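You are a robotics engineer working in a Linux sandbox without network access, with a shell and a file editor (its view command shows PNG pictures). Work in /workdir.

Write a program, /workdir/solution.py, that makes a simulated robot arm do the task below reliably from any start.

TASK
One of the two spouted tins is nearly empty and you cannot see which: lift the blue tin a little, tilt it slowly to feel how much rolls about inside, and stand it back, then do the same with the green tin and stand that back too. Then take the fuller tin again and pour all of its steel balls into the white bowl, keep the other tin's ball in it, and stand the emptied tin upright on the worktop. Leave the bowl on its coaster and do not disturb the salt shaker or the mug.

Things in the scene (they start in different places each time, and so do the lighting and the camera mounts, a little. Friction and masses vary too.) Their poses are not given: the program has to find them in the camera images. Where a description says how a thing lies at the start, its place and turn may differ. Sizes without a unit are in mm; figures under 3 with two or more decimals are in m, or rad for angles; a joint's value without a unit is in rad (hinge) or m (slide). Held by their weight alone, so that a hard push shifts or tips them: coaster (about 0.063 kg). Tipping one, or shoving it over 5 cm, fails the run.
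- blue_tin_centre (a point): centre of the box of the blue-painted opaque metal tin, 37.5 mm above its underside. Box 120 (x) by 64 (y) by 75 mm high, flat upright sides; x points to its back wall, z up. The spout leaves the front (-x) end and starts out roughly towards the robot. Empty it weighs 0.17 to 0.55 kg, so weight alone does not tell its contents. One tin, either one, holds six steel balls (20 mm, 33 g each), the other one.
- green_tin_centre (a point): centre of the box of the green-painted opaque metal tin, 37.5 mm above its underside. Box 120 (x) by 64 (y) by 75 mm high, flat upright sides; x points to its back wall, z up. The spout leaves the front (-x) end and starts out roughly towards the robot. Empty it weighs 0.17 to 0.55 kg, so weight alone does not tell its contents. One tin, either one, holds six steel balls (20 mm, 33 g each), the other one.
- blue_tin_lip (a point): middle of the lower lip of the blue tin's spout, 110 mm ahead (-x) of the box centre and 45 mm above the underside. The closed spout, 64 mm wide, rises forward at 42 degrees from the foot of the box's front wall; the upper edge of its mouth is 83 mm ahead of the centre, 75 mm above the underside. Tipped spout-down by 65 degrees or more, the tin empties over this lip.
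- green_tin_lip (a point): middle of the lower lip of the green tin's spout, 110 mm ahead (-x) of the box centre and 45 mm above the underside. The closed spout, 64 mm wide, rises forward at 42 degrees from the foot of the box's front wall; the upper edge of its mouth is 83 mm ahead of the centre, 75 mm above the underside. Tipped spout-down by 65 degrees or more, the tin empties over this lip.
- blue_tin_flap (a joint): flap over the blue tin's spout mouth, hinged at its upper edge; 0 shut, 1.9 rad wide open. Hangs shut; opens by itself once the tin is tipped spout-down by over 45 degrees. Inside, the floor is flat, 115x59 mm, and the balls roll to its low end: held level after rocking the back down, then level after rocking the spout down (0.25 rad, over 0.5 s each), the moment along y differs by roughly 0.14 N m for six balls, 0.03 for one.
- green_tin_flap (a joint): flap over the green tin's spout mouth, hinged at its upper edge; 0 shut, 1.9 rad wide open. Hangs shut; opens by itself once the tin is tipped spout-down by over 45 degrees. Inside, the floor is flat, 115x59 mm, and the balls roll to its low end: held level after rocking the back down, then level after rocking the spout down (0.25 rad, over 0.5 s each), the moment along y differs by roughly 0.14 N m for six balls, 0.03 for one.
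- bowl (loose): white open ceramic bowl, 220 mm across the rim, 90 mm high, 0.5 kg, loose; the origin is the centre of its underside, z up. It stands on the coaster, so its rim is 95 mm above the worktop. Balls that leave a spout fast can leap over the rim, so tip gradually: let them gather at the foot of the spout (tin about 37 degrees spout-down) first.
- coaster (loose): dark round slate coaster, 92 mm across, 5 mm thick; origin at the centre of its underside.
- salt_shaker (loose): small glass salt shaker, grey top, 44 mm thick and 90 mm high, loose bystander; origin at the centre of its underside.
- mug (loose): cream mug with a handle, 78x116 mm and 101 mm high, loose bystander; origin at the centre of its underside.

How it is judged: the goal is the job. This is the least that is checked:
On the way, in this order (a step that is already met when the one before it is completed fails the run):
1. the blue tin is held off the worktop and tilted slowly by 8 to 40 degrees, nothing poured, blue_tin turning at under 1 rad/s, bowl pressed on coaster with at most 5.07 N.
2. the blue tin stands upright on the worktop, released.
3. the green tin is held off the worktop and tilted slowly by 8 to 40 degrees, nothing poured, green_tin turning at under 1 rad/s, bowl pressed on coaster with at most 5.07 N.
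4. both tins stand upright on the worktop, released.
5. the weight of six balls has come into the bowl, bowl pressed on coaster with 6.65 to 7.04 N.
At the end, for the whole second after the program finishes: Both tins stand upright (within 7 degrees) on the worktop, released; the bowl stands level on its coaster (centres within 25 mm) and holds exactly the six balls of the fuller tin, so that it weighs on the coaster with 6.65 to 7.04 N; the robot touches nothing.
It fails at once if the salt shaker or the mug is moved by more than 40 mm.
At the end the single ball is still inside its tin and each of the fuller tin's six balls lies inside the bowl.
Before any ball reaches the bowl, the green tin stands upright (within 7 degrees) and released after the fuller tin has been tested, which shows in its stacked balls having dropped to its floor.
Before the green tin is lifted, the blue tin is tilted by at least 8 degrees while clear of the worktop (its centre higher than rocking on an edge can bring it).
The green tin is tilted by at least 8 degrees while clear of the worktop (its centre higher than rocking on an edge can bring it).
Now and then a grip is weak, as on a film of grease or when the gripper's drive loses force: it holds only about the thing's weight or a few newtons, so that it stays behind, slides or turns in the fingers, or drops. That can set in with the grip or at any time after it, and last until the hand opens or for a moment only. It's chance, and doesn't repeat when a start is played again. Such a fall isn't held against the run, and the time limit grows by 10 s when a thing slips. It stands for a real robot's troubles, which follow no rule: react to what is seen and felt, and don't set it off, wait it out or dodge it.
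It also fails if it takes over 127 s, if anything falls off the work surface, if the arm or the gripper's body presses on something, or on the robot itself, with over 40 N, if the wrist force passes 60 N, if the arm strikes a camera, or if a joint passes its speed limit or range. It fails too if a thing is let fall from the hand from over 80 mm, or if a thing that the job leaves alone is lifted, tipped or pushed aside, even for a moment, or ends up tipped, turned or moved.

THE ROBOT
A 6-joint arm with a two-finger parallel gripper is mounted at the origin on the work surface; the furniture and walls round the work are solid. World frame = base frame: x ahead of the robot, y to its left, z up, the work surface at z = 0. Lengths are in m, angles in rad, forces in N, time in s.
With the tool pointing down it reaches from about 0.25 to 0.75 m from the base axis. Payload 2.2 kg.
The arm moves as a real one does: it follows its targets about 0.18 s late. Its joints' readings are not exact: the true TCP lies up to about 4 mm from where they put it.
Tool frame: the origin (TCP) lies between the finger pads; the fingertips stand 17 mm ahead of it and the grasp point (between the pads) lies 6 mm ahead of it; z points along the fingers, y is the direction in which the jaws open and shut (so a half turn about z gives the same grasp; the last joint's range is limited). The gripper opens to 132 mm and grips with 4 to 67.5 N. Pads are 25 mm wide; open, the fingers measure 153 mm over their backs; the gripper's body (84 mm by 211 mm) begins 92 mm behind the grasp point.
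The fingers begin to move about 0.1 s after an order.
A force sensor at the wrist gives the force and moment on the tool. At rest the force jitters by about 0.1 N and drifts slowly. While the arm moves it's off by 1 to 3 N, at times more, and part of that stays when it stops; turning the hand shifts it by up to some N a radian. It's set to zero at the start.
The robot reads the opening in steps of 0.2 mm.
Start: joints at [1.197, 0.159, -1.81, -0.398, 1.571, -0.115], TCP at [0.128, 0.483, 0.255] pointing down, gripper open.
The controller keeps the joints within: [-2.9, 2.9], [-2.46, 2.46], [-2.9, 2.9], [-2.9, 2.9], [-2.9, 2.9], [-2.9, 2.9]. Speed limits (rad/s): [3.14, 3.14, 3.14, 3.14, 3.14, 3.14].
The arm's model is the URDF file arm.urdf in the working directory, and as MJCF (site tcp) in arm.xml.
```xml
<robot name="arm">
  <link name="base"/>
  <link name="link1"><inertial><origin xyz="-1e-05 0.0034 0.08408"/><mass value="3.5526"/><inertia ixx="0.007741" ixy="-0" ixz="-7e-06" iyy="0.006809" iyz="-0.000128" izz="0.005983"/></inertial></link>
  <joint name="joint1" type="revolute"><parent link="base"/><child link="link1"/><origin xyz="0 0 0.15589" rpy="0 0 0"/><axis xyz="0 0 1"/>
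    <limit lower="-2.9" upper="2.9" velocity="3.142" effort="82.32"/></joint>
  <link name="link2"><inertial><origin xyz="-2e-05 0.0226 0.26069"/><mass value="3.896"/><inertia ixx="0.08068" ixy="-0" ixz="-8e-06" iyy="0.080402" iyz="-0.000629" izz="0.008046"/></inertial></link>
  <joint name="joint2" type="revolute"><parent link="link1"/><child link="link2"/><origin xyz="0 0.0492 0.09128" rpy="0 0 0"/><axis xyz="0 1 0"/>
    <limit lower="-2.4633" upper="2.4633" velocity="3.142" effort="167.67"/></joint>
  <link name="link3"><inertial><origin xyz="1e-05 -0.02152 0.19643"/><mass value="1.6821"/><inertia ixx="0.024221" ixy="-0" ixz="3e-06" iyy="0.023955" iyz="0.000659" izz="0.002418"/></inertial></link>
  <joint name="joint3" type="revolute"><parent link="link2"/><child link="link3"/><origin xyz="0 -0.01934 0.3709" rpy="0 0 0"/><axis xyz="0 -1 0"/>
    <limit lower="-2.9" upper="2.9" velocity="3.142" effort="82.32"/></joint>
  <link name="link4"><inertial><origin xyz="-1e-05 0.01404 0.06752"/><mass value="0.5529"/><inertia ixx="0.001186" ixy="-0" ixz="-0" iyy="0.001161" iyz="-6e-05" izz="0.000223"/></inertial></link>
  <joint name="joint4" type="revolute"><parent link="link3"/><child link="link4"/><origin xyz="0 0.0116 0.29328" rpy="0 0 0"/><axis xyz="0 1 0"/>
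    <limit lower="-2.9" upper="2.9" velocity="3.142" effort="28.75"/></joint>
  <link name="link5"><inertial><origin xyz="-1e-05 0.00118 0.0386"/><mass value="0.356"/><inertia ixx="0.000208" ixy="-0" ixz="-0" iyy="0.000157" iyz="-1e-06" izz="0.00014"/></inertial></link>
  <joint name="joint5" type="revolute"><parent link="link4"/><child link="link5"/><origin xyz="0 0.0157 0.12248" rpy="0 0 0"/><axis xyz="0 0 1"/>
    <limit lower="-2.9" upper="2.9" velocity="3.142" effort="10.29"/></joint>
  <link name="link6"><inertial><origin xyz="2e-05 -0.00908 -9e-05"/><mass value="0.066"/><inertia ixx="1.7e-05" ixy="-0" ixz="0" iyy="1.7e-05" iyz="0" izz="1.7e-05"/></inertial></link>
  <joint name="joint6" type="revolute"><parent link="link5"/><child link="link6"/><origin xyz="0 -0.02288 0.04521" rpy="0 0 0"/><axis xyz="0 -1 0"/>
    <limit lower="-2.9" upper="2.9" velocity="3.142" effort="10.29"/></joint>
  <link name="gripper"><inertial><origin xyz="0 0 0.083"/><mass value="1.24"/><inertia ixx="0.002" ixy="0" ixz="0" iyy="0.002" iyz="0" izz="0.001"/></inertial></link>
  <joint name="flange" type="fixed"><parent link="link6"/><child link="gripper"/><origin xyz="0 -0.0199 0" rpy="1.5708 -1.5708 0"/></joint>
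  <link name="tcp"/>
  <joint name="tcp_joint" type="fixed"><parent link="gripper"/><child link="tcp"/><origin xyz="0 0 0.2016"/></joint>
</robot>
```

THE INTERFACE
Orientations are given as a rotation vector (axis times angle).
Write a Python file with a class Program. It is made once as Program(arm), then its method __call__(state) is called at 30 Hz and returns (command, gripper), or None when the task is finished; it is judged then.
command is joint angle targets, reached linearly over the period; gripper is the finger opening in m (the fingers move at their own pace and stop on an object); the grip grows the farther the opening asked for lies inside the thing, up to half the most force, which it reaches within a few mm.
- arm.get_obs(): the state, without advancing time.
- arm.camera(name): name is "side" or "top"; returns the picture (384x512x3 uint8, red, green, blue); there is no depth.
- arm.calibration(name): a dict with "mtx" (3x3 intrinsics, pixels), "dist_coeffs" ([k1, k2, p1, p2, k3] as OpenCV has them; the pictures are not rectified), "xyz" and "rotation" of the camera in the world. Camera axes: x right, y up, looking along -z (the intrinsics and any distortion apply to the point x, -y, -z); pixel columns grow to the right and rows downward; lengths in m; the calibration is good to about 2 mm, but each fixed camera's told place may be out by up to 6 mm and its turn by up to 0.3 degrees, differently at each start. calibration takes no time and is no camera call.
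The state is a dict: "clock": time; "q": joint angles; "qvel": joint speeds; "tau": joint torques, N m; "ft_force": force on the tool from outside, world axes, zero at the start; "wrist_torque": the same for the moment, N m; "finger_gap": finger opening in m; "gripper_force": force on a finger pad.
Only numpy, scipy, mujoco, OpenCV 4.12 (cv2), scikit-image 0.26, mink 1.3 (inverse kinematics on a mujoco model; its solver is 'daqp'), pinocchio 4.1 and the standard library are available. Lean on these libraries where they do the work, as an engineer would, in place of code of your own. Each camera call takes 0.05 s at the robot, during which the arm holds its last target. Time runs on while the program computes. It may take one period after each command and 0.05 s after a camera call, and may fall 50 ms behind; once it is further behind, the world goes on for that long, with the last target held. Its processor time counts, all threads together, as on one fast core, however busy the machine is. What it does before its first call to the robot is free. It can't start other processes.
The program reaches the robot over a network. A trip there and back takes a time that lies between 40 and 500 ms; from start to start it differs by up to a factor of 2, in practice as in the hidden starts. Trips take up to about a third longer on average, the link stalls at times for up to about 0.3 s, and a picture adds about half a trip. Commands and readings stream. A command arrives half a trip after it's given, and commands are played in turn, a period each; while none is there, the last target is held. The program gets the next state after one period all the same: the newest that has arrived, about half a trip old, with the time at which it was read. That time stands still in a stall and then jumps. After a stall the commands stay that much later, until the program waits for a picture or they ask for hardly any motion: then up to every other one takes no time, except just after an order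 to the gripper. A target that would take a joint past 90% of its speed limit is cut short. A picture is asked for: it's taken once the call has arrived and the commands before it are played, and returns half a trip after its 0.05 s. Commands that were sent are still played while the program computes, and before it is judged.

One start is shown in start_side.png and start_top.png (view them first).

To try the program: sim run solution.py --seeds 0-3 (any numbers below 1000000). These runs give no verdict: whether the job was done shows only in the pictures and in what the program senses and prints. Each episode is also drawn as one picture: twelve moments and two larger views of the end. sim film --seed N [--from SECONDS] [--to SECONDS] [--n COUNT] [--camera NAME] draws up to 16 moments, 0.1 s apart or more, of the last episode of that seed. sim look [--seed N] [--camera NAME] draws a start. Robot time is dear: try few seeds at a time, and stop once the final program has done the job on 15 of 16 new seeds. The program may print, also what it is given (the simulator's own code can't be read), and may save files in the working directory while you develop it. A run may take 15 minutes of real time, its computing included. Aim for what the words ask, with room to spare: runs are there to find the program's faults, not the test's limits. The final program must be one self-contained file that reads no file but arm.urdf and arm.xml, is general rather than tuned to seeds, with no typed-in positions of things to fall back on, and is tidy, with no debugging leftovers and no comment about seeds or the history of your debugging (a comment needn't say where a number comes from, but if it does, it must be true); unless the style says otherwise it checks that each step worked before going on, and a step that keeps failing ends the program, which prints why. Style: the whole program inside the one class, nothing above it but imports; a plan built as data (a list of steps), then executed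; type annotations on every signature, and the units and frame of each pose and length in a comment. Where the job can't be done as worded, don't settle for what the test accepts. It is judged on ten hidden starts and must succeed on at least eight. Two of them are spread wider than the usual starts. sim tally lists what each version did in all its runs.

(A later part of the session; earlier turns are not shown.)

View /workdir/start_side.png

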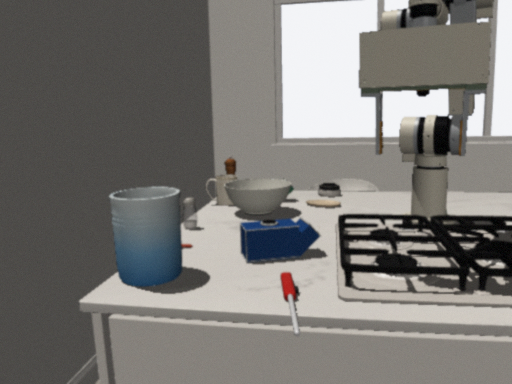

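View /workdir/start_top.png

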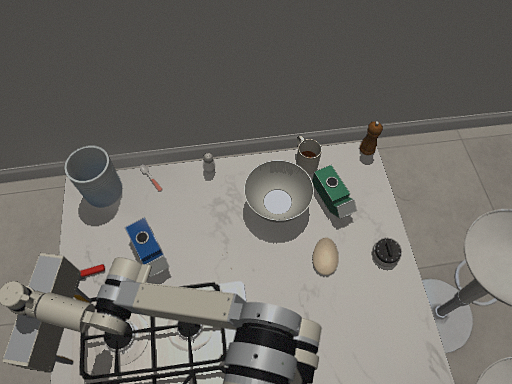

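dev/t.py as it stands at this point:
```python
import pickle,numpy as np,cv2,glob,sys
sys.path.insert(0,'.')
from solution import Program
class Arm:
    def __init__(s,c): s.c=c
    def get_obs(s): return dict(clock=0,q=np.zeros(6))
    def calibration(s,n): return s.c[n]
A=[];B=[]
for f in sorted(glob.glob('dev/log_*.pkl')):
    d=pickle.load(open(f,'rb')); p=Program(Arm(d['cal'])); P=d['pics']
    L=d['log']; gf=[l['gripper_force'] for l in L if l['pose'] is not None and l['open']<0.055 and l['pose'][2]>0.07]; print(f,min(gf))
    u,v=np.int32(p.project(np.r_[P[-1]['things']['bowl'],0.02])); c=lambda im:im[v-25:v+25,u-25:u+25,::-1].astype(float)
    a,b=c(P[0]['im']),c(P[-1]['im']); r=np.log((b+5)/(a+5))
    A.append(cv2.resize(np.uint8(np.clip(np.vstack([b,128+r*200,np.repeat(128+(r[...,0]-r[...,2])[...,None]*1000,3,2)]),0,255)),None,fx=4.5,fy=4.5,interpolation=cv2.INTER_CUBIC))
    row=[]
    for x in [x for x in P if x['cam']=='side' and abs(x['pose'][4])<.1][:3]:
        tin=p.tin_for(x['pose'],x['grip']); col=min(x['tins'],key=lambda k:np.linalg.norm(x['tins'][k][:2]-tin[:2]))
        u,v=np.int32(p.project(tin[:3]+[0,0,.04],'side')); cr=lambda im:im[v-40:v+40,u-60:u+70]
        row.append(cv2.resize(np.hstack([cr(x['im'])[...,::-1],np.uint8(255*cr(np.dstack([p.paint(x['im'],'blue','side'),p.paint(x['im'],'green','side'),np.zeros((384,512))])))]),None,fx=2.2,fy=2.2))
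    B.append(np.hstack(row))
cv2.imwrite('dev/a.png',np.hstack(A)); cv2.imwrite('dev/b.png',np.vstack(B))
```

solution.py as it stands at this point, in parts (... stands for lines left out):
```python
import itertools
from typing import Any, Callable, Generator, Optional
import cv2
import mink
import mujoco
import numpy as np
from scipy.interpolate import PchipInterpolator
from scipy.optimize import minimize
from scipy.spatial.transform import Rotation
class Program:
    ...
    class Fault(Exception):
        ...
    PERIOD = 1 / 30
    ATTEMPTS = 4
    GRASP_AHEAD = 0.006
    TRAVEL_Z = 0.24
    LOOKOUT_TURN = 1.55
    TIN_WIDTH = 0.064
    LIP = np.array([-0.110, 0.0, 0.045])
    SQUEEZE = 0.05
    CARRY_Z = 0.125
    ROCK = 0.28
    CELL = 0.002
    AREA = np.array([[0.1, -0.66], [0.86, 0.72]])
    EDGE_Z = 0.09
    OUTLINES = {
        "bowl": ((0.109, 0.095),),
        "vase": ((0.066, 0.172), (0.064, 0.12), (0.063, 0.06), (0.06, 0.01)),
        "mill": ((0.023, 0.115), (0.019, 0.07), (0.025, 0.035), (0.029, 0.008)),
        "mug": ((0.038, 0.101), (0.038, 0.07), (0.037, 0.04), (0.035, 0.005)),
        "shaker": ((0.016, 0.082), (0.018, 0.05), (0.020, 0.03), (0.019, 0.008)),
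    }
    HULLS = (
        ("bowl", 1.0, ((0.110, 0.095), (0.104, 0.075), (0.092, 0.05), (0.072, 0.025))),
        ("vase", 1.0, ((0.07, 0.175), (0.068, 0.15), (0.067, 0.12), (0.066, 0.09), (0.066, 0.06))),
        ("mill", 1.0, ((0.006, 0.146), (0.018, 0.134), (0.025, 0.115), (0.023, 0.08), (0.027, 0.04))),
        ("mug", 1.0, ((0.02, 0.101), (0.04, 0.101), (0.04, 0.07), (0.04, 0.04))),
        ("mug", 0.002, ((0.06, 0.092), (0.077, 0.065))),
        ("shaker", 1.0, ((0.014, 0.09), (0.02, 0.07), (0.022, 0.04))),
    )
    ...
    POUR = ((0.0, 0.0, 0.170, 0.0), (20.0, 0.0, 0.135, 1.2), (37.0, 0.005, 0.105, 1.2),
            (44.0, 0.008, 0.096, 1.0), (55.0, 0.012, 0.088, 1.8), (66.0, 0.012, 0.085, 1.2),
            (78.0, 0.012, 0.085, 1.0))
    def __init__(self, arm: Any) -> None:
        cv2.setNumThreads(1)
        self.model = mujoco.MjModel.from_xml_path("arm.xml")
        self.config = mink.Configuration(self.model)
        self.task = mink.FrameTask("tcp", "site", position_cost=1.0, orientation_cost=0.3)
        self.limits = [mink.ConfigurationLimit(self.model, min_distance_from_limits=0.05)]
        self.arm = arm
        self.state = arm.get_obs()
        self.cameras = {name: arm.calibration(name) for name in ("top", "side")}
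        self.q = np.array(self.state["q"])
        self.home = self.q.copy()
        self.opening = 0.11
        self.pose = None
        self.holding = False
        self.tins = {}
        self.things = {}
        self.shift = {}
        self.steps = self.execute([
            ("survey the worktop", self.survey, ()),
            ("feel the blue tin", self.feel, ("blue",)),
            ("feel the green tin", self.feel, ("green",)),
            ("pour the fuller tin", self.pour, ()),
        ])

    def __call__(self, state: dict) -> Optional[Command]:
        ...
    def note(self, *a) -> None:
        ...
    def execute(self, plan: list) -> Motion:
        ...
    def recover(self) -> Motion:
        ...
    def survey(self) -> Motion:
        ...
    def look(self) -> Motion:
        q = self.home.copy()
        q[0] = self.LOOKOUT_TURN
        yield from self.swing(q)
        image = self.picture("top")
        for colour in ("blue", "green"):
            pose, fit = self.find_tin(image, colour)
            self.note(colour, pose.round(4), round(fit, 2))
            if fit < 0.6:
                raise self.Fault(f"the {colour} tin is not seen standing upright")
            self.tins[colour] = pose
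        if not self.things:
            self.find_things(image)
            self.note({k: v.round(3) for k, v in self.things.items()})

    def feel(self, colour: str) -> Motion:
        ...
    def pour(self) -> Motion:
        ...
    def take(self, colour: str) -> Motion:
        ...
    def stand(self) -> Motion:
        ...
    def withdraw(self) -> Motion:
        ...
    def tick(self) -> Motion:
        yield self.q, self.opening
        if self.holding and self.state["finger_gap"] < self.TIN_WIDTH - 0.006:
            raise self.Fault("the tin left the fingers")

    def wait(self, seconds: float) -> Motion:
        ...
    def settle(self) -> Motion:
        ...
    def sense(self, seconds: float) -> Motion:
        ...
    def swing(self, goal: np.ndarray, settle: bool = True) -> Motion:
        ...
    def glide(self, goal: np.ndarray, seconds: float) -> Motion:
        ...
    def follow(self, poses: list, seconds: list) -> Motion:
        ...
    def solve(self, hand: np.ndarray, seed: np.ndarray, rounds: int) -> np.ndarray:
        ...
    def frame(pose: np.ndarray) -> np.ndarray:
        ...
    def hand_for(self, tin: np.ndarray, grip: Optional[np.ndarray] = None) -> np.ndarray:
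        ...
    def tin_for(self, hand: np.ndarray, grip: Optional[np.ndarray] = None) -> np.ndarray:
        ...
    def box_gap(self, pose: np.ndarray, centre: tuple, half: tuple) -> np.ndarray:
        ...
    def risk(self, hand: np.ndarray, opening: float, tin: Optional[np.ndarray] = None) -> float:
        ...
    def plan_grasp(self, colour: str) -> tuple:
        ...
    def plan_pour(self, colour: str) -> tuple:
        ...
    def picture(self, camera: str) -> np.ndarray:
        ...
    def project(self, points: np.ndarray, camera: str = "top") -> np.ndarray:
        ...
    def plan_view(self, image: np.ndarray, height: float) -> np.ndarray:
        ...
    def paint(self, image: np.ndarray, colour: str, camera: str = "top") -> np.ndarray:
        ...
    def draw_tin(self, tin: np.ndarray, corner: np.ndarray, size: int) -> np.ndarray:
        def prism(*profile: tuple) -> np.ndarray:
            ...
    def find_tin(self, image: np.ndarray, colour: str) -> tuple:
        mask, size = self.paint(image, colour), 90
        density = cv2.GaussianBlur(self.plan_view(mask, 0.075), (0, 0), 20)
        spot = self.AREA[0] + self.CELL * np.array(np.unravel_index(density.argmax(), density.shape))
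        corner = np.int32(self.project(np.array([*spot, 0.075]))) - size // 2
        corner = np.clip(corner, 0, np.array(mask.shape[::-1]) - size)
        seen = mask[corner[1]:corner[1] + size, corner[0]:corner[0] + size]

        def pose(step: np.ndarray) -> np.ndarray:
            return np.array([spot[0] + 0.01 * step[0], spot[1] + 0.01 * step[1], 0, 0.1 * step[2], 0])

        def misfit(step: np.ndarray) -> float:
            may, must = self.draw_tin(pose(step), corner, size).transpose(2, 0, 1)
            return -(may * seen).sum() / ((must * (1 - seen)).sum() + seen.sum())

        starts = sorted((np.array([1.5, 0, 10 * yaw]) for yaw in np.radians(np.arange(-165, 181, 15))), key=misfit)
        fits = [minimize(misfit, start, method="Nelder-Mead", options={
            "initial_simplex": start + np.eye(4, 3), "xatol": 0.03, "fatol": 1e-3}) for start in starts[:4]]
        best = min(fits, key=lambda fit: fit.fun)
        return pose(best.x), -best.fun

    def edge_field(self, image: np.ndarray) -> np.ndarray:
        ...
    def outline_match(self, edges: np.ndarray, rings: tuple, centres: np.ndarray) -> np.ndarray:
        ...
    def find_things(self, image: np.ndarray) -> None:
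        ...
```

```bash
cd /workdir; cp solution.py dev/v1.py; cat > solution.py <<'E'
import itertools
from functools import partial
from typing import Any, Callable, Generator, NamedTuple, Optional

import cv2
import mink
import mujoco
import numpy as np
from scipy.interpolate import PchipInterpolator
from scipy.optimize import minimize
from scipy.spatial.transform import Rotation
from skimage.feature import peak_local_max


class Program:
    """Feels which of two tins is the fuller and pours its balls into the bowl.

    Units are m, rad, N and s unless a comment says otherwise.
    A pose is [x, y, z, yaw, tilt] in the world (base) frame; positive tilt is spout-down.
    Tin frame: origin at the centre of the box's underside, x towards the back wall, z up.
    Hand frame: origin at the grasp point, z up towards the wrist, y along the jaws' travel.
    A grip is [along, height, lean]: the hand's x and z (m) and tilt (rad) in the tin frame.
    """

    Command = tuple[np.ndarray, float]  # joint targets (rad), finger opening (m)
    Motion = Generator[Command, None, Any]

    class Step(NamedTuple):
        """Actions that are run, and run again if need be, until `done` holds."""

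        title: str
        actions: list[Callable]
        done: Callable[[], bool]
        seconds: float  # rough duration of one attempt

    class Fault(Exception):
        """An action did not work."""

    class Slip(Fault):
        """The tin was not held firmly."""

    PERIOD = 1 / 30  # s
    TIME_LIMIT = 127.0  # s
    SLIP_GRACE = 10.0  # s, added to the time limit by a slip
    ATTEMPTS = 4  # per step
    COLOURS = ("blue", "green")
    BALLS = 6

    GRASP_AHEAD = 0.006  # m, from the TCP to the grasp point along the fingers
    TRAVEL_Z = 0.24  # m, world height of the empty hand between stations
    LOOKOUT_TURN = 1.55  # rad, base joint angle that leaves the top camera a clear view
    TIN_WIDTH = 0.064  # m
    FIRM = 0.058  # m, opening asked for a full grip
    GENTLE = 0.0634  # m, opening asked for a grip that yields before the wrist is overloaded
    LIP = np.array([-0.110, 0.0, 0.045])  # m, tin frame
    STEEP, SHALLOW = 0.28, 0.07  # rad, tilts held on either side while feeling a tin

    # Rocking: (tilt in rad, seconds to get there, seconds to stay).
    ROCKING = ((-STEEP, 0.9, 0.7), (-SHALLOW, 0.6, 0.6), (STEEP, 1.1, 0.7), (SHALLOW, 0.6, 0.6), (0.0, 0.3, 0.2))
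    # Pouring: (tilt in degrees, lip's distance short of the bowl's axis in m, lip's world
    # height in m, seconds to get there). It is slowest where the balls start along the spout.
    POURING = ((0, 0.0, 0.172, 0.0), (20, 0.0, 0.137, 1.0), (37, 0.003, 0.107, 1.1), (44, 0.006, 0.098, 1.0),
               (55, 0.010, 0.090, 1.7), (66, 0.010, 0.087, 1.0), (78, 0.010, 0.087, 0.9))

    CELL = 0.002  # m, cell of a plan view
    AREA = np.array([[0.1, -0.66], [0.86, 0.72]])  # m, world x, y of a plan view's corners
    EDGE_Z = 0.09  # m, world height of the plan view in which outlines are matched
    # Round things as the camera sees them: rings (radius, world height) in m, the top one first.
    OUTLINES = {
        "bowl": ((0.109, 0.095),),
        "vase": ((0.066, 0.172), (0.064, 0.12), (0.063, 0.06), (0.06, 0.01)),
        "mill": ((0.023, 0.115), (0.019, 0.07), (0.025, 0.035), (0.029, 0.008)),
        "mug": ((0.038, 0.101), (0.038, 0.07), (0.037, 0.04), (0.035, 0.005)),
        "shaker": ((0.016, 0.082), (0.018, 0.05), (0.020, 0.03), (0.019, 0.008)),
    }
    # The same things as obstacles: (name, weight, rings as above). The mug's handle may point
    # any way, so the ring it could sweep counts, but only a little.
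    HULLS = (
        ("bowl", 1.0, ((0.110, 0.095), (0.104, 0.075), (0.092, 0.05), (0.072, 0.025))),
        ("vase", 1.0, ((0.07, 0.175), (0.068, 0.15), (0.067, 0.12), (0.066, 0.09), (0.066, 0.04))),
        ("mill", 1.0, ((0.006, 0.146), (0.018, 0.134), (0.025, 0.115), (0.023, 0.08), (0.027, 0.04))),
        ("mug", 1.0, ((0.02, 0.101), (0.04, 0.101), (0.04, 0.07), (0.04, 0.04))),
        ("mug", 0.002, ((0.06, 0.092), (0.077, 0.065))),
        ("shaker", 1.0, ((0.014, 0.09), (0.02, 0.07), (0.022, 0.04))),
    )

    def __init__(self, arm: Any) -> None:
        cv2.setNumThreads(1)
        model = mujoco.MjModel.from_xml_path("arm.xml")
        self.config = mink.Configuration(model)
        self.task = mink.FrameTask("tcp", "site", position_cost=1.0, orientation_cost=0.3)
        self.limits = [mink.ConfigurationLimit(model, min_distance_from_limits=0.05)]

        self.arm = arm
        self.state = arm.get_obs()
        self.cameras = {name: {key: np.array(value, float) for key, value in arm.calibration(name).items()}
                        for name in ("top", "side")}
        self.lookout = np.array([self.LOOKOUT_TURN, *self.state["q"][1:]])  # rad, joints
        self.q = np.array(self.state["q"])  # rad, joint targets
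        self.opening = self.gape = 0.11  # m, finger opening asked for, and that for a release
        self.hand: Optional[np.ndarray] = None  # world pose asked for; None between stations
        self.watching = False  # whether a lost or weak grip is a fault at present
        self.slips = 0

        self.tins: dict[str, np.ndarray] = {}  # world poses of the standing tins
        self.things: dict[str, np.ndarray] = {}  # m, world x, y of the round things
        self.cloud = np.zeros((0, 4))  # obstacle points: world x, y, z (m) and weight
        self.empty_bowl: Optional[np.ndarray] = None  # top picture from before the pour
        self.side_offset = np.zeros(2)  # pixels, side picture's shift against its calibration
        self.shifts: dict[str, float] = {}  # N m, change of moment as each tin's contents roll
        self.balls_seen = 0

        self.colour = ""  # the tin in hand
        self.grip = np.zeros(3)
        self.route: list[np.ndarray] = []  # world poses of the tin in hand, outward from its place
        self.tipping: list[np.ndarray] = []  # world poses of the tin during the pour

        self.commands = self.execute(self.make_plan())

    def __call__(self, state: dict) -> Optional[Command]:
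        self.state = state
        return next(self.commands, None)

    # ------------------------------------------------------------------ the plan

    def make_plan(self) -> list[Step]:
        feel = {colour: [partial(self.take, colour), self.rock, self.put_down, partial(self.look, True)]
                for colour in self.COLOURS}
        pour = [self.take_fuller, self.carry_to_bowl, self.check_grip, self.tip, self.put_down, self.look]
        return [
            self.Step("survey the worktop", [self.look, self.survey], lambda: bool(self.things), 3),
            self.Step("feel the blue tin", feel["blue"], lambda: "blue" in self.shifts, 18),
            self.Step("feel the green tin", feel["green"], lambda: "green" in self.shifts, 18),
            self.Step("tell the tins apart", feel["blue"] + feel["green"], self.told_apart, 36),
            self.Step("pour six balls into the bowl", pour, lambda: self.balls_seen >= self.BALLS, 35),
        ]

    def execute(self, plan: list[Step]) -> Motion:
        """Runs the steps in turn. After a fault it frees the hand, looks again and retries."""
        for step in plan:
            attempts, reason = 0, "its check failed"
            try:
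                while not step.done():
                    if attempts == self.ATTEMPTS:
                        raise self.Fault(f"{attempts} attempts failed; in the last, {reason}")
                    time_left = self.TIME_LIMIT + self.SLIP_GRACE * self.slips - self.state["clock"]
                    if attempts and time_left < step.seconds:
                        raise self.Fault(f"{reason}, and there is no time to try again")
                    attempts, reason = attempts + 1, "its check failed"
                    try:
                        for action in step.actions:
                            yield from action()
                    except self.Fault as fault:
                        reason = str(fault)
                        print(f"Trying to {step.title}: {reason}.")
                        self.slips += isinstance(fault, self.Slip)
                        yield from self.recover()
            except self.Fault as fault:
                print(f"Stopping: could not {step.title}: {fault}.")
                return
        print(f"Done: poured the {self.colour} tin and saw {self.balls_seen} balls in the bowl.")

    def told_apart(self) -> bool:
        return abs(self.shifts["blue"] - self.shifts["green"]) > 0.04  # N m

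    # ------------------------------------------------------------------ actions

    def look(self, just_placed: bool = False) -> Motion:
        """Swings clear, checks that both tins stand upright and counts the balls in the bowl."""
        yield from self.swing(self.lookout)
        yield from self.wait(0.1)
        image = self.picture("top")
        expected = self.tins.get(self.colour)
        for colour in self.COLOURS:
            self.tins[colour], overlap = self.find_tin(image, colour)
            if overlap < 0.6:
                raise self.Fault(f"the {colour} tin is not seen standing upright")
        if just_placed:
            self.correct_top_camera(expected, self.tins[self.colour])
        if self.tipping:
            self.balls_seen = self.count_balls(image)
        else:
            self.empty_bowl = image

    def survey(self) -> Motion:
        """Finds the bowl and the bystanders, and lines the side camera up with the top one."""
        self.things = self.find_things(self.empty_bowl)
        self.cloud = self.obstacle_cloud()
        yield from self.tick()
        nearest = max(self.COLOURS, key=lambda colour: self.tins[colour][1])
        misfit = self.side_misfit(self.picture("side"), nearest, self.tins[nearest], None)
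        starts = [np.array(offset, float) for offset in itertools.product((-4, 0, 4), repeat=2)]
        self.side_offset = self.descend(partial(misfit, self.tins[nearest]), starts)[0]

    def take(self, colour: str) -> Motion:
        """Grasps a tin across its flat sides and lifts it a little."""
        self.colour = colour
        self.grip, self.gape = self.plan_grasp(self.tins[colour])
        self.opening = self.gape
        grasp = self.hand_for(self.tins[colour], self.grip)
        above = np.array([*grasp[:2], self.TRAVEL_Z, *grasp[3:]])
        seed = np.array([np.arctan2(grasp[1], grasp[0]), *self.lookout[1:]])
        joints = self.solve(above, seed, 25)
        if self.missed_by() > 0.002:
            raise self.Fault(f"the {colour} tin is out of reach")
        yield from self.swing(joints)
        self.hand = above
        for pose, seconds in ((self.raised(grasp, 0.055), 0.8), (grasp, 1.1)):
            if not (yield from self.follow([pose], [seconds], guarded=True)):
                raise self.Fault("the hand met something on its way down")
        yield from self.wait(0.1)
        for self.opening in np.linspace(self.gape, self.FIRM, 14):
            yield from self.tick()
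        if not (yield from self.until(lambda: self.state["gripper_force"] > 25, 1.5)):
            raise self.Fault("the fingers got no firm grip")
        if abs(self.state["finger_gap"] - self.TIN_WIDTH) > 0.004:
            raise self.Fault("the fingers did not close on the tin's flat sides")
        self.watching = True
        self.route = [self.raised(self.tins[colour], 0.058)]
        yield from self.carry(self.route, [0.9])

    def take_fuller(self) -> Motion:
        yield from self.take(max(self.shifts, key=self.shifts.get))

    def rock(self) -> Motion:
        """Tilts the tin slowly each way and notes how much moment its rolling contents carry."""
        level = self.plan_rocking()
        if np.any(level != self.hand):
            yield from self.follow([level], [0.6])
        readings = []
        for tilt, seconds, stay in self.ROCKING:
            for command in itertools.chain(self.follow([level + [0, 0, 0, 0, tilt]], [seconds]), self.wait(stay)):
                yield command
                readings.append(self.state)
        yield from self.check_grip()
        self.shifts[self.colour] = self.rolling_moment(readings, level)

    def check_grip(self) -> Motion:
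        """Checks in the side picture that the tin still sits in the fingers as it was taken."""
        yield from self.wait(0.3)
        if self.update_grip():
            raise self.Slip("the tin slid or turned in the fingers")

    def carry_to_bowl(self) -> Motion:
        self.route, self.tipping = self.plan_pour()
        yield from self.carry(self.route)

    def tip(self) -> Motion:
        """Tips the tin gradually about its lip, which sinks to just below the bowl's rim."""
        yield from self.carry(self.tipping, [row[3] for row in self.POURING[1:]])
        yield from self.wait(0.9)

    def put_down(self) -> Motion:
        """Takes the tin back the way it came, stands it where it was and lets go."""
        place = self.tins[self.colour]
        tin = self.tin_for(self.hand, self.grip)
        distance = np.linalg.norm(tin[:2] - place[:2])
        if distance > 0.05 and tin[4] > 0.15:
            clear = self.hand + [0, 0, 0.025, 0, -0.15]
            yield from self.carry([self.tin_for(clear, self.grip), self.raised(self.route[-1], 0.015), *self.route[-2::-1]])
        else:
            yield from self.carry([pose for pose in self.route[::-1]
                                   if np.linalg.norm(pose[:2] - place[:2]) <= distance + 0.005])
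        if len(self.route) > 1:
            yield from self.wait(0.3)
            self.update_grip()
        self.opening = self.GENTLE
        rest = self.hand_for(place, self.grip)
        near = self.raised(rest, 0.012)
        yield from self.follow([near, rest], [0.5 + 8 * abs(self.hand[2] - near[2]), 0.6], guarded=True)
        yield from self.wait(0.3)
        self.watching = False
        self.opening = self.gape
        if not (yield from self.until(lambda: self.state["finger_gap"] > self.TIN_WIDTH + 0.006, 2.0)):
            raise self.Fault("the fingers did not open")
        yield from self.withdraw()

    def recover(self) -> Motion:
        """Stands the tin back if it is still in the fingers, else backs off; then looks again."""
        if self.hand is not None:
            held = self.watching and self.state["finger_gap"] > self.TIN_WIDTH - 0.003
            self.watching = False
            if held:
                yield from self.wait(0.3)
                self.update_grip()
                yield from self.put_down()
            else:
                self.opening = self.gape
                yield from self.withdraw()
        yield from self.look()

    def withdraw(self) -> Motion:
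        above = np.array([*self.hand[:2], self.TRAVEL_Z, *self.hand[3:]])
        yield from self.follow([above], [1.0])
        if abs(above[4]) > 0.3:
            yield from self.follow([np.array([*above[:4], 0.0])], [1.5])
        self.hand = None

    # ------------------------------------------------------------------ motion

    def tick(self) -> Motion:
        """Sends one command and, while a tin should be held, watches the grip."""
        yield self.q, float(self.opening)
        if self.watching and self.state["finger_gap"] < self.TIN_WIDTH - 0.003:
            raise self.Slip("the tin left the fingers")
        if self.watching and self.state["gripper_force"] < 8:
            raise self.Slip("the grip went weak")

    def wait(self, seconds: float) -> Motion:
        for _ in range(round(seconds / self.PERIOD)):
            yield from self.tick()

    def until(self, condition: Callable[[], bool], seconds: float) -> Motion:
        """Holds still until the condition is met; returns False if it is not met in time."""
        for _ in range(round(seconds / self.PERIOD)):
            yield from self.tick()
            if condition():
                return True
        return False

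    def swing(self, goal: np.ndarray) -> Motion:
        """Moves in joint space (rad) to the goal."""
        start = self.q
        count = int((0.5 + np.abs(goal - start).max() / 1.5) / self.PERIOD)
        for u in np.arange(1, count + 1) / count:
            self.q = start + (goal - start) * u * u * (3 - 2 * u)
            yield from self.tick()

    def follow(self, poses: list[np.ndarray], seconds: list[float], guarded: bool = False) -> Motion:
        """Moves the hand through world poses. If guarded, an upward push stops it: returns False."""
        times = np.cumsum([0.0, *seconds])
        spline = PchipInterpolator([-1.0, *times, times[-1] + 1], [self.hand, self.hand, *poses, poses[-1]])
        for self.hand in spline(np.linspace(0, times[-1], round(times[-1] / self.PERIOD) + 1)[1:]):
            self.q = self.solve(self.hand, self.q, 2)
            yield from self.tick()
            if guarded and self.state["ft_force"][2] > 12:
                return False
        return True

    def carry(self, poses: list[np.ndarray], seconds: Optional[list[float]] = None) -> Motion:
        """Moves the held tin through world poses, by default at a moderate pace."""
        hands = [self.hand_for(pose, self.grip) for pose in poses]
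        if seconds is None:
            legs = np.abs(np.diff([self.hand, *hands], axis=0))
            if legs.max() < 1e-4:
                return
            seconds = [0.3 + max(np.linalg.norm(leg[:3]) / 0.27, leg[3] / 1.3, leg[4] / 0.7) for leg in legs]
        yield from self.follow(hands, seconds)

    def solve(self, hand: np.ndarray, seed: np.ndarray, rounds: int) -> np.ndarray:
        """Joint angles (rad) near the seed that put the hand at a world pose."""
        tcp = self.frame(hand) @ [[1, 0, 0, 0], [0, -1, 0, 0], [0, 0, -1, self.GRASP_AHEAD], [0, 0, 0, 1]]
        self.task.set_target(mink.SE3.from_matrix(tcp))
        self.config.update(seed)
        for _ in range(rounds):
            step = mink.solve_ik(self.config, [self.task], 1.0, "daqp", damping=1e-5, limits=self.limits)
            self.config.integrate_inplace(step / max(1.0, np.abs(step).max() / 0.4), 1.0)
        return self.config.q.copy()

    def missed_by(self) -> float:
        """What the last `solve` left between the hand and its goal (m and rad together)."""
        return float(np.linalg.norm(self.task.compute_error(self.config)))

    def rolling_moment(self, readings: list[dict], level: np.ndarray) -> float:
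        """Moment (N m, about the tin's y) with the contents at the back, less that at the front.

        The sensor's moment also varies with the tilt itself. Two tilts held on either side let
        a fit tell that slope from the step which the contents make.
        """
        tilts = []
        for reading in readings:
            self.config.update(reading["q"])
            tcp = self.config.get_transform_frame_to_world("tcp", "site").as_matrix()
            tilts.append(np.arcsin(tcp[2, 0]) - level[4])
        tilts = np.array(tilts)
        moments = np.array([reading["wrist_torque"] for reading in readings]) @ self.frame(level)[:3, 1]
        rows, start = [], 0
        for tilt, _, _ in self.ROCKING[:-1]:
            near = start + np.flatnonzero(np.abs(tilts[start:] - tilt) < 0.012)
            held = max(np.split(near, np.flatnonzero(np.diff(near) > 1) + 1), key=len)
            if len(held) < 4:
                raise self.Fault("too few readings came while the tin was tilted")
            start = held[-1]
            rows.append((np.sin(np.median(tilts[held])), np.median(moments[held])))
        (back_x, back_y), (front_x, front_y) = np.transpose(rows[:2]), np.transpose(rows[2:])
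        slope = (np.diff(front_y) - np.diff(back_y)) / (np.diff(front_x) - np.diff(back_x))
        return float((back_y[1] - front_y[1]) - slope[0] * (back_x[1] - front_x[1]))

    # ------------------------------------------------------------------ geometry and clearance

    @staticmethod
    def frame(pose: np.ndarray) -> np.ndarray:
        """The 4x4 transform of a pose."""
        cy, sy, ct, st = np.cos(pose[3]), np.sin(pose[3]), np.cos(pose[4]), np.sin(pose[4])
        return np.array([[cy * ct, -sy, -cy * st, pose[0]], [sy * ct, cy, -sy * st, pose[1]],
                         [st, 0, ct, pose[2]], [0, 0, 0, 1]])

    @staticmethod
    def raised(pose: np.ndarray, rise: float) -> np.ndarray:
        return pose + [0, 0, rise, 0, 0]

    def to_world(self, pose: np.ndarray, points: np.ndarray) -> np.ndarray:
        """World coordinates (m) of points given in the frame of a pose."""
        return points @ self.frame(pose)[:3, :3].T + pose[:3]

    def hand_for(self, tin: np.ndarray, grip: np.ndarray) -> np.ndarray:
        return np.array([*self.to_world(tin, np.array([grip[0], 0, grip[1]])), tin[3], tin[4] + grip[2]])

    def tin_for(self, hand: np.ndarray, grip: np.ndarray) -> np.ndarray:
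        turned = hand - [0, 0, 0, 0, grip[2]]
        return np.array([*self.to_world(turned, np.array([-grip[0], 0, -grip[1]])), *turned[3:]])

    def ring_points(self, name: str, rings: tuple) -> np.ndarray:
        """World points (m) on the rings of a round thing."""
        return np.array([(*(self.things[name] + radius * np.array([np.cos(a), np.sin(a)])), height)
                         for radius, height in rings
                         for a in np.linspace(0, 2 * np.pi, 8 + int(radius * 400), endpoint=False)])

    def obstacle_cloud(self) -> np.ndarray:
        return np.vstack([np.insert(self.ring_points(name, rings), 3, weight, axis=1)
                          for name, weight, rings in self.HULLS])

    def box_gaps(self, pose: np.ndarray, centre: tuple, half_size: tuple) -> np.ndarray:
        """Signed distance (m) of each obstacle point from a box in a pose's frame, mirrored in y."""
        local = (self.cloud[:, :3] - pose[:3]) @ self.frame(pose)[:3, :3]
        local[:, 1] = np.abs(local[:, 1])
        excess = np.abs(local - centre) - half_size
        return np.linalg.norm(np.maximum(excess, 0), axis=1) + np.minimum(excess.max(axis=1), 0)

    def risk(self, hand: np.ndarray, opening: float, tin: Optional[np.ndarray] = None) -> float:
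        """1 if the gripper or the tin touches an obstacle, falling by a factor e per 5 mm of gap."""
        body = self.box_gaps(hand, (0, 0, 0.15), (0.042, 0.106, 0.058))
        mount = self.box_gaps(hand, (-0.05, 0, 0.11), (0.015, 0.025, 0.025))
        fingers = self.box_gaps(hand, (0, opening / 2 + 0.005, 0.041), (0.0125, 0.0055, 0.052))
        gaps = [body, mount, fingers]
        if tin is not None:
            box = self.box_gaps(tin, (0, 0, 0.0375), (0.06, 0.032, 0.0375))
            spout = self.box_gaps(tin - [0, 0, 0, 0, np.radians(42)], (-0.078, 0, 0.06), (0.034, 0.032, 0.02))
            gaps += [box, spout]
        return float((self.cloud[:, 3] * np.exp(-np.min(gaps, axis=0) / 0.005)).max())

    def held_risk(self, hands: list[np.ndarray]) -> float:
        return max(self.risk(hand, self.TIN_WIDTH, self.tin_for(hand, self.grip)) for hand in hands)

    def plan_grasp(self, tin: np.ndarray) -> tuple[np.ndarray, float]:
        """The grip and approach opening (m) that best trade clearance against a balanced hold."""
        def cost(option: tuple) -> float:
            along, height, lean, opening = option
            play = (opening - self.TIN_WIDTH) / 2
            return (self.risk(self.hand_for(tin, np.array(option[:3])), opening) + 0.5 * np.exp(-play / 0.005)
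                    + 0.02 * ((along + 0.008) / 0.012) ** 2 + 0.01 * ((height - 0.048) / 0.006) ** 2 + 0.2 * lean)

        best = min(itertools.product((-0.008, 0.004, -0.02, -0.032), (0.048, 0.054, 0.06), (0.0, 0.12, 0.24),
                                     (0.108, 0.098, 0.09, 0.084)), key=cost)
        return np.array(best[:3]), best[3]

    def plan_rocking(self) -> np.ndarray:
        """A world pose of the hand, at or near the present one, with room to rock the tin."""
        forward = -self.frame(self.route[0])[:2, 0]
        options = [self.hand + [*(pull * forward), rise, 0, 0] for pull in (0.0, 0.02, 0.04) for rise in (0.0, 0.015)]
        return min(options, key=lambda hand: 0.5 * np.linalg.norm(hand - self.hand) + self.held_risk(
            [hand + [0, 0, 0, 0, tilt] for tilt in (-self.STEEP, 0, self.STEEP)]))

    def plan_pour(self) -> tuple[list[np.ndarray], list[np.ndarray]]:
        """World poses of the tin on its way to the bowl, and while it is tipped.

        The spout is turned across the arm, where the wrist can roll far without folding up.
        """
        bowl, options = self.things["bowl"], []
        for turn in np.radians([-65, -70, -75, -80, -85, -95, 75, 85, 95]):
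            yaw = np.arctan2(bowl[1], bowl[0]) + turn
            tipping = []
            for tilt, short, height, _ in self.POURING:
                lip = np.array([*(bowl + short * np.array([np.cos(yaw), np.sin(yaw)])), height, yaw, np.radians(tilt)])
                tipping.append(np.array([*self.to_world(lip, -self.LIP), *lip[3:]]))
            over = tipping.pop(0)
            up = np.array([*self.route[0][:2], over[2], *self.route[0][3:]])
            on_the_way = [up + (over - up) * [u, u, 0, u ** 1.5, 0] for u in (0, 0.25, 0.5, 0.75, 1)]
            hands = [self.hand_for(tin, self.grip) for tin in on_the_way + tipping]
            joints, miss = [self.q], 0.0
            for hand in hands:
                joints.append(self.solve(hand, joints[-1], 5))
                miss = max(miss, self.missed_by())
            joints = np.array(joints[len(on_the_way):])
            wrist_travel = np.abs(np.diff(joints[:, [3, 5]], axis=0)).sum()
            folding = max(0.0, -1.3 - joints[:, 3].min())
            cost = self.held_risk(hands) + 0.1 * wrist_travel + folding + 0.3 * np.linalg.norm(over[:2] - up[:2])
            if miss < 0.003:
                options.append((cost, on_the_way[::2], tipping))
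        if not options:
            raise self.Fault("no way of pouring is within reach")
        return min(options, key=lambda option: option[0])[1:]

    # ------------------------------------------------------------------ vision

    def picture(self, camera: str) -> np.ndarray:
        return self.arm.camera(camera)

    def project(self, points: np.ndarray, camera: str = "top") -> np.ndarray:
        """Pixels (column, row) of world points (m)."""
        cal = self.cameras[camera]
        local = (points - cal["xyz"]) @ Rotation.from_rotvec(cal["rotation"]).as_matrix()
        x, y = -local[..., 0] / local[..., 2], local[..., 1] / local[..., 2]
        k1, k2, p1, p2, k3 = cal["dist_coeffs"]
        r2 = x * x + y * y
        gain = 1 + r2 * (k1 + r2 * (k2 + r2 * k3)) + 2 * (p1 * y + p2 * x)
        return np.stack([x * gain + p2 * r2, y * gain + p1 * r2], axis=-1) * np.diag(cal["mtx"])[:2] + cal["mtx"][:2, 2]

    def plan_view(self, image: np.ndarray, height: float) -> np.ndarray:
        """The top picture resampled on the plane at a world height (m): rows along x, columns along y."""
        x, y = np.meshgrid(*(np.arange(low, high, self.CELL) for low, high in self.AREA.T), indexing="ij")
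        pixels = self.project(np.stack([x, y, np.full_like(x, height)], axis=-1)).astype(np.float32)
        return cv2.remap(image, pixels, None, cv2.INTER_CUBIC, borderMode=cv2.BORDER_REPLICATE)

    def window(self, image: np.ndarray, point: np.ndarray, camera: str, size: int) -> tuple[np.ndarray, np.ndarray]:
        """A square of the picture about a world point (m), and the pixel of its top left corner."""
        corner = np.int32(self.project(point, camera)) - size // 2
        corner = np.clip(corner, 0, np.array(image.shape[1::-1]) - size)
        return image[corner[1]:corner[1] + size, corner[0]:corner[0] + size], corner

    def paint(self, image: np.ndarray, colour: str, camera: str) -> np.ndarray:
        """How surely (0 to 1) each pixel shows a tin's paint, with the worktop taken as white."""
        worktop = np.mgrid[0.3:0.7:20j, -0.4:0.6:50j, 0:0:1j].reshape(3, -1).T  # m, world
        u, v = np.clip(self.project(worktop, camera).astype(int), 0, np.array(image.shape[1::-1]) - 1).T
        white = np.median(image[v, u], axis=0)
        r, g, b = cv2.split((image * (white.mean() / white)).astype(np.float32))
        if colour == "blue":
            chroma = (b - g - 0.4 * np.abs(g - r)) / (b + 15)
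        else:
            chroma = (g - np.maximum(r, b)) / (g + 15)
        strongest = max(cv2.blur(chroma, (13, 13)).max(), 0.14 if colour == "blue" else 0.08)
        return np.clip((chroma / strongest - 0.3) / 0.3, 0, 1)

    @staticmethod
    def prism(profile: tuple, half_width: float = 0.032) -> np.ndarray:
        """Corners (m) of an x, z profile drawn out along y."""
        return np.array([(x, y, z) for x, z in profile for y in (-half_width, half_width)])

    def tin_shapes(self, tin: np.ndarray) -> list[np.ndarray]:
        """World corners (m) of the box, spout, lid, flap and cap of a tin at a world pose."""
        angles = np.arange(12) * np.pi / 6
        shapes = (self.prism(((0.06, 0), (0.06, 0.075), (-0.06, 0), (-0.06, 0.075))),
                  self.prism(((-0.06, 0), (-0.11, 0.045), (-0.083, 0.075), (-0.06, 0.054))),
                  self.prism(((0.06, 0.075), (-0.06, 0.075))),
                  self.prism(((-0.11, 0.045), (-0.083, 0.075))),
                  np.c_[0.018 * np.cos(angles), 0.018 * np.sin(angles), np.full(12, 0.077)])
        return [self.to_world(tin, shape) for shape in shapes]

    def draw(self, shapes: list[np.ndarray], values: list, camera: str, corner: np.ndarray, size: int) -> np.ndarray:
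        """Paints convex world shapes (m), in order, into two layers (0 to 1) of a square window."""
        canvas = np.zeros((size * 3, size * 3, 2), np.uint8)
        for shape, value in zip(shapes, values):
            pixels = (self.project(shape, camera) - corner + 0.5) * 3 - 0.5
            cv2.fillConvexPoly(canvas, cv2.convexHull(np.int32(pixels * 16)), [255 * v for v in value], shift=4)
        return cv2.resize(canvas, (size, size), interpolation=cv2.INTER_AREA).transpose(2, 0, 1) / 255

    @staticmethod
    def descend(cost: Callable, starts: list[np.ndarray], tries: int = 1) -> tuple[np.ndarray, float]:
        """Minimises a cost from the best few starts; a unit step should move the image by pixels."""
        fits = [minimize(cost, start, method="Nelder-Mead", options={
            "initial_simplex": start + np.eye(len(start) + 1, len(start)), "xatol": 0.04, "fatol": 1e-3})
            for start in sorted(starts, key=cost)[:tries]]
        best = min(fits, key=lambda fit: fit.fun)
        return best.x, best.fun

    def find_tin(self, image: np.ndarray, colour: str) -> tuple[np.ndarray, float]:
        """World pose of a standing tin in the top picture, and how well (0 to 1) it fits."""
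        paint = self.paint(image, colour, "top")
        density = cv2.GaussianBlur(self.plan_view(paint, 0.075), (0, 0), 20)
        spot = self.AREA[0] + self.CELL * np.array(np.unravel_index(density.argmax(), density.shape))
        seen, corner = self.window(paint, np.array([*spot, 0.075]), "top", 90)

        def pose(step: np.ndarray) -> np.ndarray:
            return np.array([spot[0] + 0.01 * step[0], spot[1] + 0.01 * step[1], 0, 0.1 * step[2], 0])

        def misfit(step: np.ndarray) -> float:
            # The lid must show paint; the walls may be too dark for it; flap and cap have none.
            values = [(1, 0.35), (1, 0.35), (1, 1), (0, 0), (0, 0)]
            may, must = self.draw(self.tin_shapes(pose(step)), values, "top", corner, len(seen))
            return -(may * seen).sum() / ((must * (1 - seen)).sum() + seen.sum())

        starts = [np.array([1.5, 0, 10 * yaw]) for yaw in np.radians(np.arange(-165, 181, 15))]
        step, cost = self.descend(misfit, starts, tries=4)
        return pose(step), -cost

    def correct_top_camera(self, placed: np.ndarray, seen: np.ndarray) -> None:
        """The jaws centre a tin, so any sideways step from where it was placed is camera error."""
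        sideways = self.frame(placed)[:2, 1]
        error = sideways * (sideways @ (seen - placed)[:2])  # m, world x, y
        if np.linalg.norm((seen - placed)[:2]) < 0.018 and abs(seen[3] - placed[3]) < 0.06:
            for position in (self.cameras["top"]["xyz"], *self.tins.values(), *self.things.values()):
                position[:2] -= error
            self.cloud = self.obstacle_cloud()

    def side_misfit(self, image: np.ndarray, colour: str, near: np.ndarray, hand: Optional[np.ndarray]) -> Callable:
        """A function that scores a tin's world pose and an image shift (pixels) against the side picture."""
        centre = self.to_world(near, np.array([0, 0, 0.03]))
        seen, corner = self.window(self.paint(image, colour, "side"), centre, "side", 130)
        in_front = [self.ring_points(name, rings) for name, weight, rings in self.HULLS
                    if weight == 1 and self.things[name][1] > near[1]]
        if hand is not None:
            finger = self.prism(tuple(itertools.product((-0.0125, 0.0125), (-0.011, 0.1))), 0.006)  # m, hand frame
            fingers = [self.to_world(hand, finger + [0, y, 0]) for y in (-0.038, 0.038)]
            in_front.append(max(fingers, key=lambda points: points[:, 1].mean()))
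        hidden = self.draw(in_front, [(1, 1)] * len(in_front), "side", corner - self.side_offset, len(seen))[0]
        visible = 1 - cv2.dilate(hidden, np.ones((3, 3)))
        area = max((seen * visible).sum(), 100.0)

        def misfit(tin: np.ndarray, offset: np.ndarray) -> float:
            box, spout, _, flap, _ = self.tin_shapes(tin)
            faces_camera = self.frame(tin)[:3, :3] @ [-0.74, 0, 0.67] @ (self.cameras["side"]["xyz"] - flap[0]) > 0
            shapes = [box, spout, flap] if faces_camera else [box, spout]
            model = self.draw(shapes, [(1, 1), (1, 1), (0, 0)], "side", corner - offset, len(seen))[0]
            return (visible * (seen * (1 - model) + 0.6 * model * (1 - seen))).sum() / area

        return misfit

    def update_grip(self) -> bool:
        """Fits the held tin in the side picture. If it has moved in the fingers, adopts that and says so."""
        expected = self.tin_for(self.hand, self.grip)
        misfit = self.side_misfit(self.picture("side"), self.colour, expected, self.hand)

        def grip(step: np.ndarray) -> np.ndarray:
            return self.grip + step[:3] * [0.008, 0.008, 0.1]

        def cost(step: np.ndarray) -> float:
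            tin = self.tin_for(self.hand, grip(step))
            return misfit(tin, self.side_offset + [2 * step[3], 0]) + [0.012, 0.004, 0.004, 0.004] @ np.abs(step)

        starts = [np.array([0, slide, turn, 0]) for slide in (0.0, 2.0, 4.0) for turn in range(-9, 10)]
        found = grip(self.descend(cost, starts, tries=2)[0])
        if np.all(np.abs(found - self.grip) < [0.02, 0.012, 0.13]):
            return False
        self.grip = np.clip(found, [-0.06, 0.03, -0.35], [0.06, 0.09, 0.35])
        return True

    def count_balls(self, image: np.ndarray) -> int:
        """Counts the balls' bright crowns where the bowl's floor differs from when it was empty."""
        floor = np.array([*self.things["bowl"], 0.02])  # m, world
        now, before = (np.log(self.window(view, floor, "top", 44)[0].astype(np.float32) + 5)
                       for view in (image, self.empty_bowl))
        changed = np.uint8(np.abs(now - before).max(axis=2) > 0.06)
        changed = cv2.morphologyEx(changed, cv2.MORPH_OPEN, np.ones((2, 2)))
        inside = cv2.GaussianBlur(np.float32(changed), (0, 0), 1.6)
        shade = now.mean(axis=2)
        crowns = cv2.GaussianBlur(shade, (0, 0), 1.1) - cv2.GaussianBlur(shade, (0, 0), 2.0)
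        return len(peak_local_max(np.where(inside > 0.7, crowns + 1, 0), min_distance=4, threshold_abs=0.99,
                                  footprint=np.ones((3, 3)), p_norm=2))

    def edge_field(self, image: np.ndarray) -> np.ndarray:
        """Cosine and sine of twice the edge direction in the plan view, fading where it is faint."""
        view = np.log(cv2.GaussianBlur(self.plan_view(image, self.EDGE_Z).astype(np.float32), (0, 0), 0.7) + 20)
        gx, gy = cv2.Sobel(view, cv2.CV_32F, 0, 1) / 8, cv2.Sobel(view, cv2.CV_32F, 1, 0) / 8
        tensor = np.stack([gx * gx - gy * gy, 2 * gx * gy, gx * gx + gy * gy], axis=-1).mean(axis=2)
        tensor = cv2.GaussianBlur(tensor, (0, 0), 0.8)
        return tensor[..., :2] / (tensor[..., 2:] + 0.02 ** 2)

    def outline_match(self, edges: np.ndarray, rings: tuple, centres: np.ndarray) -> np.ndarray:
        """How well (-1 to 1) the edges follow a round thing's top, flanks and foot at each world x, y (m)."""
        samples = [(*rings[0], a) for a in np.linspace(0, 2 * np.pi, 16 if rings[1:] else 48, endpoint=False)]
        samples += [(*ring, a) for ring in rings[1:] for a in (np.pi / 2, -np.pi / 2)]
        samples += [(*ring, a) for ring in rings[1:][-1:] for a in np.pi + np.linspace(-1, 1, 5)]
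        radius, height, angle = np.float32(samples).T
        eye = np.float32(self.cameras["top"]["xyz"])
        dx, dy = np.float32(centres - eye[:2]).T[..., None]
        normal = np.arctan2(dy, dx) + angle
        cos, sin, scale = np.cos(normal), np.sin(normal), (eye[2] - self.EDGE_Z) / (eye[2] - height)
        rows = np.float32((eye[0] + (dx + radius * cos) * scale - self.AREA[0, 0]) / self.CELL)
        columns = np.float32((eye[1] + (dy + radius * sin) * scale - self.AREA[0, 1]) / self.CELL)
        found = cv2.remap(edges, columns, rows, cv2.INTER_LINEAR)
        return (found[..., 0] * (cos * cos - sin * sin) + found[..., 1] * 2 * cos * sin).mean(axis=1)

    def find_things(self, image: np.ndarray) -> dict[str, np.ndarray]:
        """World x, y (m) of each round thing in the top picture; no two things may overlap."""
        edges = self.edge_field(image)
        places = np.mgrid[0.33:0.76:0.0045, -0.55:0.62:0.0045].reshape(2, -1).T  # m, world: area searched
        nudges = np.mgrid[-0.004:0.004:9j, -0.004:0.004:9j].reshape(2, -1).T  # m
        taken = [(self.to_world(tin, np.array([x, 0, 0]))[:2], 0.03)
                 for tin in self.tins.values() for x in (-0.08, -0.04, 0, 0.03)]
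        things = {}
        for name, rings in self.OUTLINES.items():
            radius = rings[0][0]
            centres = places[np.all([np.linalg.norm(places - c, axis=1) > r + radius for c, r in taken], axis=0)]
            likeliest = np.argsort(self.outline_match(edges, rings, centres))[-25:]
            centres = (centres[likeliest, None] + nudges).reshape(-1, 2)
            match = self.outline_match(edges, rings, centres)
            if name == "bowl" and match.max() < 0.45:
                raise self.Fault("the bowl is not seen")
            things[name] = centres[match.argmax()].copy()
            taken.append((things[name], radius - 0.005))
        return things
E
cat > dev/t.py <<'E'
import pickle,numpy as np,cv2,glob,sys,time
sys.path.insert(0,'.')
from solution import Program
np.set_printoptions(precision=3,suppress=True,linewidth=200)
class Arm:
    def __init__(s,c): s.c=c
    def get_obs(s): return dict(clock=0,q=np.zeros(6))
    def calibration(s,n): return s.c[n]
    def camera(s,n): return s.im
for f in sorted(glob.glob('dev/log_*.pkl')):
    d=pickle.load(open(f,'rb')); a=Arm(d['cal']); p=Program(a); P=d['pics']; p.things=P[-1]['things']; p.empty_bowl=P[0]['im']
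    print(f,'balls',p.count_balls(P[-1]['im']),[p.count_balls(x['im']) for x in P[1:-1] if x['cam']=='top' and x['pose'] is None])
    for x in [x for x in P if x['cam']=='side' and abs(x['pose'][4])<.1][:3]:
        tin=p.tin_for(x['pose'],x['grip']); col=min(x['tins'],key=lambda k:np.linalg.norm(x['tins'][k][:2]-tin[:2]))
        if abs(tin[3])>.8: col=p.colour=max(('blue','green'),key=lambda c:p.window(p.paint(x['im'],c,'side'),tin[:3]+[0,0,.03],'side',20)[0].sum())
        p.colour=col; p.hand=x['pose']; a.im=x['im']; out=[]
        D=p.descend
        def spy(*A,**K):
            r=D(*A,**K); out.append(np.r_[r[0]*[8,8,.1,2],r[1]]); return r
        p.descend=spy
        for dg in ([0,0,0],[0,-.02,0],[0,0,.3],[0,-.01,-.4]):
            p.grip=x['grip']+dg; t=time.process_time(); p.update_grip(); t=time.process_time()-t
        p.descend=D; print('  ',col,tin[[1,3]],*out,round(t,2))
E
OMP_NUM_THREADS=1 python3 dev/t.py
```

```text
dev/log_32077.pkl balls 9 [0, 0]
   blue [-0.335  0.098] [-0.291  0.808  0.009 -1.153  0.051] [-0.591 20.668  0.008 -1.107  0.066] [-0.027  0.779 -0.291 -1.236  0.061] [-0.025 10.895  0.407 -1.161  0.074] 0.09
   green [ 0.297 -0.002] [-0.663 -2.127  0.004 -0.148  0.114] [-0.027 16.223  0.001 -0.015  0.121] [-0.031 -2.164 -0.296 -0.041  0.124] [-0.199  7.469  0.378 -0.407  0.133] 0.1
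   blue [-0.055 -1.29 ] [-0.07   0.432  0.006  0.009  0.634] [-0.051 20.568  0.009  0.034  0.667] [-0.217  1.001 -0.286  0.003  0.641] [-0.199 10.675  0.41  -0.064  0.671] 0.08
dev/log_35450.pkl balls 8 [0, 0]
   blue [ 0.176 -0.448] [-0.28   5.942 -0.002 -0.857  0.117] [-0.043 25.961 -0.001 -0.874  0.125] [-0.18   6.164 -0.294 -1.033  0.13 ] [-0.368 16.118  0.402 -0.875  0.136] 0.09
   green [-0.386 -0.496] [-1.267 15.148  0.024 -0.005  0.171] [-0.028 35.533  0.041 -0.645  0.181] [-0.354 15.486 -0.258 -0.54   0.179] [-0.419 24.251  0.405 -0.039  0.191] 0.09
   green [-0.07  -1.241] [-0.126 10.064  0.029 -1.721  0.369] [-1.713 29.703  0.034 -1.899  0.374] [ 5.086  9.409 -0.267 -2.476  0.387] [-0.955 19.177  0.427 -2.002  0.384] 0.09
dev/log_54277.pkl balls 7 [0, 0]
   blue [ 0.212 -0.238] [ 0.191 -1.892 -0.001  0.78   0.09 ] [ 0.503 17.499 -0.006  0.957  0.076] [ 0.057 -2.305 -0.301  1.101  0.112] [-0.051  7.496  0.388  1.015  0.088] 0.1
   green [-0.367 -0.275] [-2.655 -3.264 -0.008  2.058  0.156] [ 0.221 16.582  0.008  1.823  0.163] [-0.138 -3.096 -0.3    1.525  0.165] [-0.456  6.256  0.389  1.946  0.173] 0.1
   green [-0.059 -1.228] [0.578 1.19  0.003 0.17  0.328] [-0.063 21.736  0.009  0.203  0.338] [ 0.036  1.16  -0.299  0.204  0.339] [-0.018 16.959  0.501  0.396  0.359] 0.09
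dev/log_76269.pkl balls 11 [0, 0]
   blue [ 0.294 -0.255] [-6.765  1.957  0.004 -0.999  0.093] [-8.585 22.795  0.012 -0.358  0.099] [-7.681  2.149 -0.285 -0.622  0.105] [-4.857 11.67   0.402 -1.67   0.109] 0.09
   green [-0.312 -0.21 ] [-0.069  6.005  0.01  -3.851  0.104] [-8.654 26.559  0.012 -1.804  0.125] [-0.034  5.979 -0.292 -3.869  0.114] [-0.336 15.697  0.414 -3.759  0.125] 0.09
   green [-0.179 -1.442] [-0.099  5.947  0.015 -1.167  0.722] [-0.039 25.983  0.014 -1.201  0.729] [ 0.021 12.984 -0.204 -1.13   0.759] [ 0.348 16.007  0.415 -1.213  0.742] 0.1
dev/log_82947.pkl balls 9 [0, 0]
   blue [-0.38   0.403] [ 0.088 -9.204  0.001  0.532  0.069] [ 0.15   9.883 -0.005  0.347  0.072] [-0.065 -8.971 -0.306  0.369  0.08 ] [-0.022 -0.104  0.391  0.318  0.081] 0.07
   green [0.307 0.197] [-0.019 -6.652  0.007 -0.196  0.166] [-0.083 12.54   0.007 -0.099  0.169] [-0.053 -6.541 -0.276  0.101  0.178] [0.376 1.316 0.406 0.029 0.18 ] 0.08
   blue [ 0.004 -1.136] [ 0.173 -4.848  0.021  0.427  0.13 ] [-0.293 15.383  0.022  0.402  0.134] [-0.137 -4.867 -0.28   0.312  0.138] [0.025 3.781 0.398 0.341 0.155] 0.09
dev/log_84970.pkl balls 9 [0, 0]
   blue [-0.26  -0.339] [-0.197  1.508  0.007 -0.195  0.177] [ 0.304 21.27  -0.001 -0.325  0.203] [-0.285  1.898 -0.287 -0.159  0.181] [-0.014 12.541  0.401 -0.278  0.213] 0.08
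   green [0.437 0.507] [-0.04  -2.59  -0.028 -0.071  0.299] [ 0.946 16.51  -0.015  0.151  0.305] [ 1.225 -3.528 -0.315  0.006  0.311] [ 0.369  7.236  0.364 -0.359  0.315] 0.09
   blue [-0.041 -1.258] [-0.02   0.234  0.004 -0.52   0.449] [-0.525 20.291  0.015 -0.828  0.483] [-0.714  0.142 -0.285 -0.53   0.462] [ 0.125 10.199  0.405 -0.41   0.491] 0.1
dev/log_95932.pkl balls 8 [0, 2]
   blue [ 0.384 -0.18 ] [ 0.046  4.841 -0.004  2.725  0.101] [ 0.475 25.512 -0.005  2.241  0.112] [-0.04   6.481 -0.287  2.389  0.113] [ 0.25  14.997  0.396  2.5    0.122] 0.08
   green [-0.153  0.301] [ 1.368 11.972 -0.012  0.622  0.115] [ 1.334 31.756 -0.007  0.658  0.124] [ 0.058 11.627 -0.307  1.082  0.126] [ 0.61  21.837  0.386  0.824  0.135] 0.08
   blue [ 0.386 -0.189] [ 0.594  4.883 -0.009  1.99   0.102] [ 0.353 25.388 -0.001  2.182  0.111] [ 0.32   4.908 -0.299  2.206  0.112] [ 0.698 15.209  0.397  2.023  0.122] 0.09
dev/log_98169.pkl balls 7 [36, 0]
   blue [-0.202  0.41 ] [ 0.095 -1.2    0.009 -0.212  0.066] [-0.169 17.851  0.001  0.04   0.075] [ 0.286 -1.724 -0.296 -0.103  0.077] [-0.015  8.207  0.402 -0.01   0.085] 0.09
   green [0.438 0.079] [-2.682 -2.795  0.006 -0.231  0.094] [-2.902 17.443  0.005  0.056  0.103] [-1.954 -3.282 -0.288 -0.213  0.106] [-0.061  7.275  0.405 -1.171  0.111] 0.1
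   green [0.445 0.076] [-3.007 -2.946  0.007 -0.173  0.099] [-0.657 16.518  0.004 -0.958  0.105] [-2.207 -2.729 -0.284 -0.157  0.11 ] [-1.507  6.947  0.402 -0.598  0.117] 0.09
```

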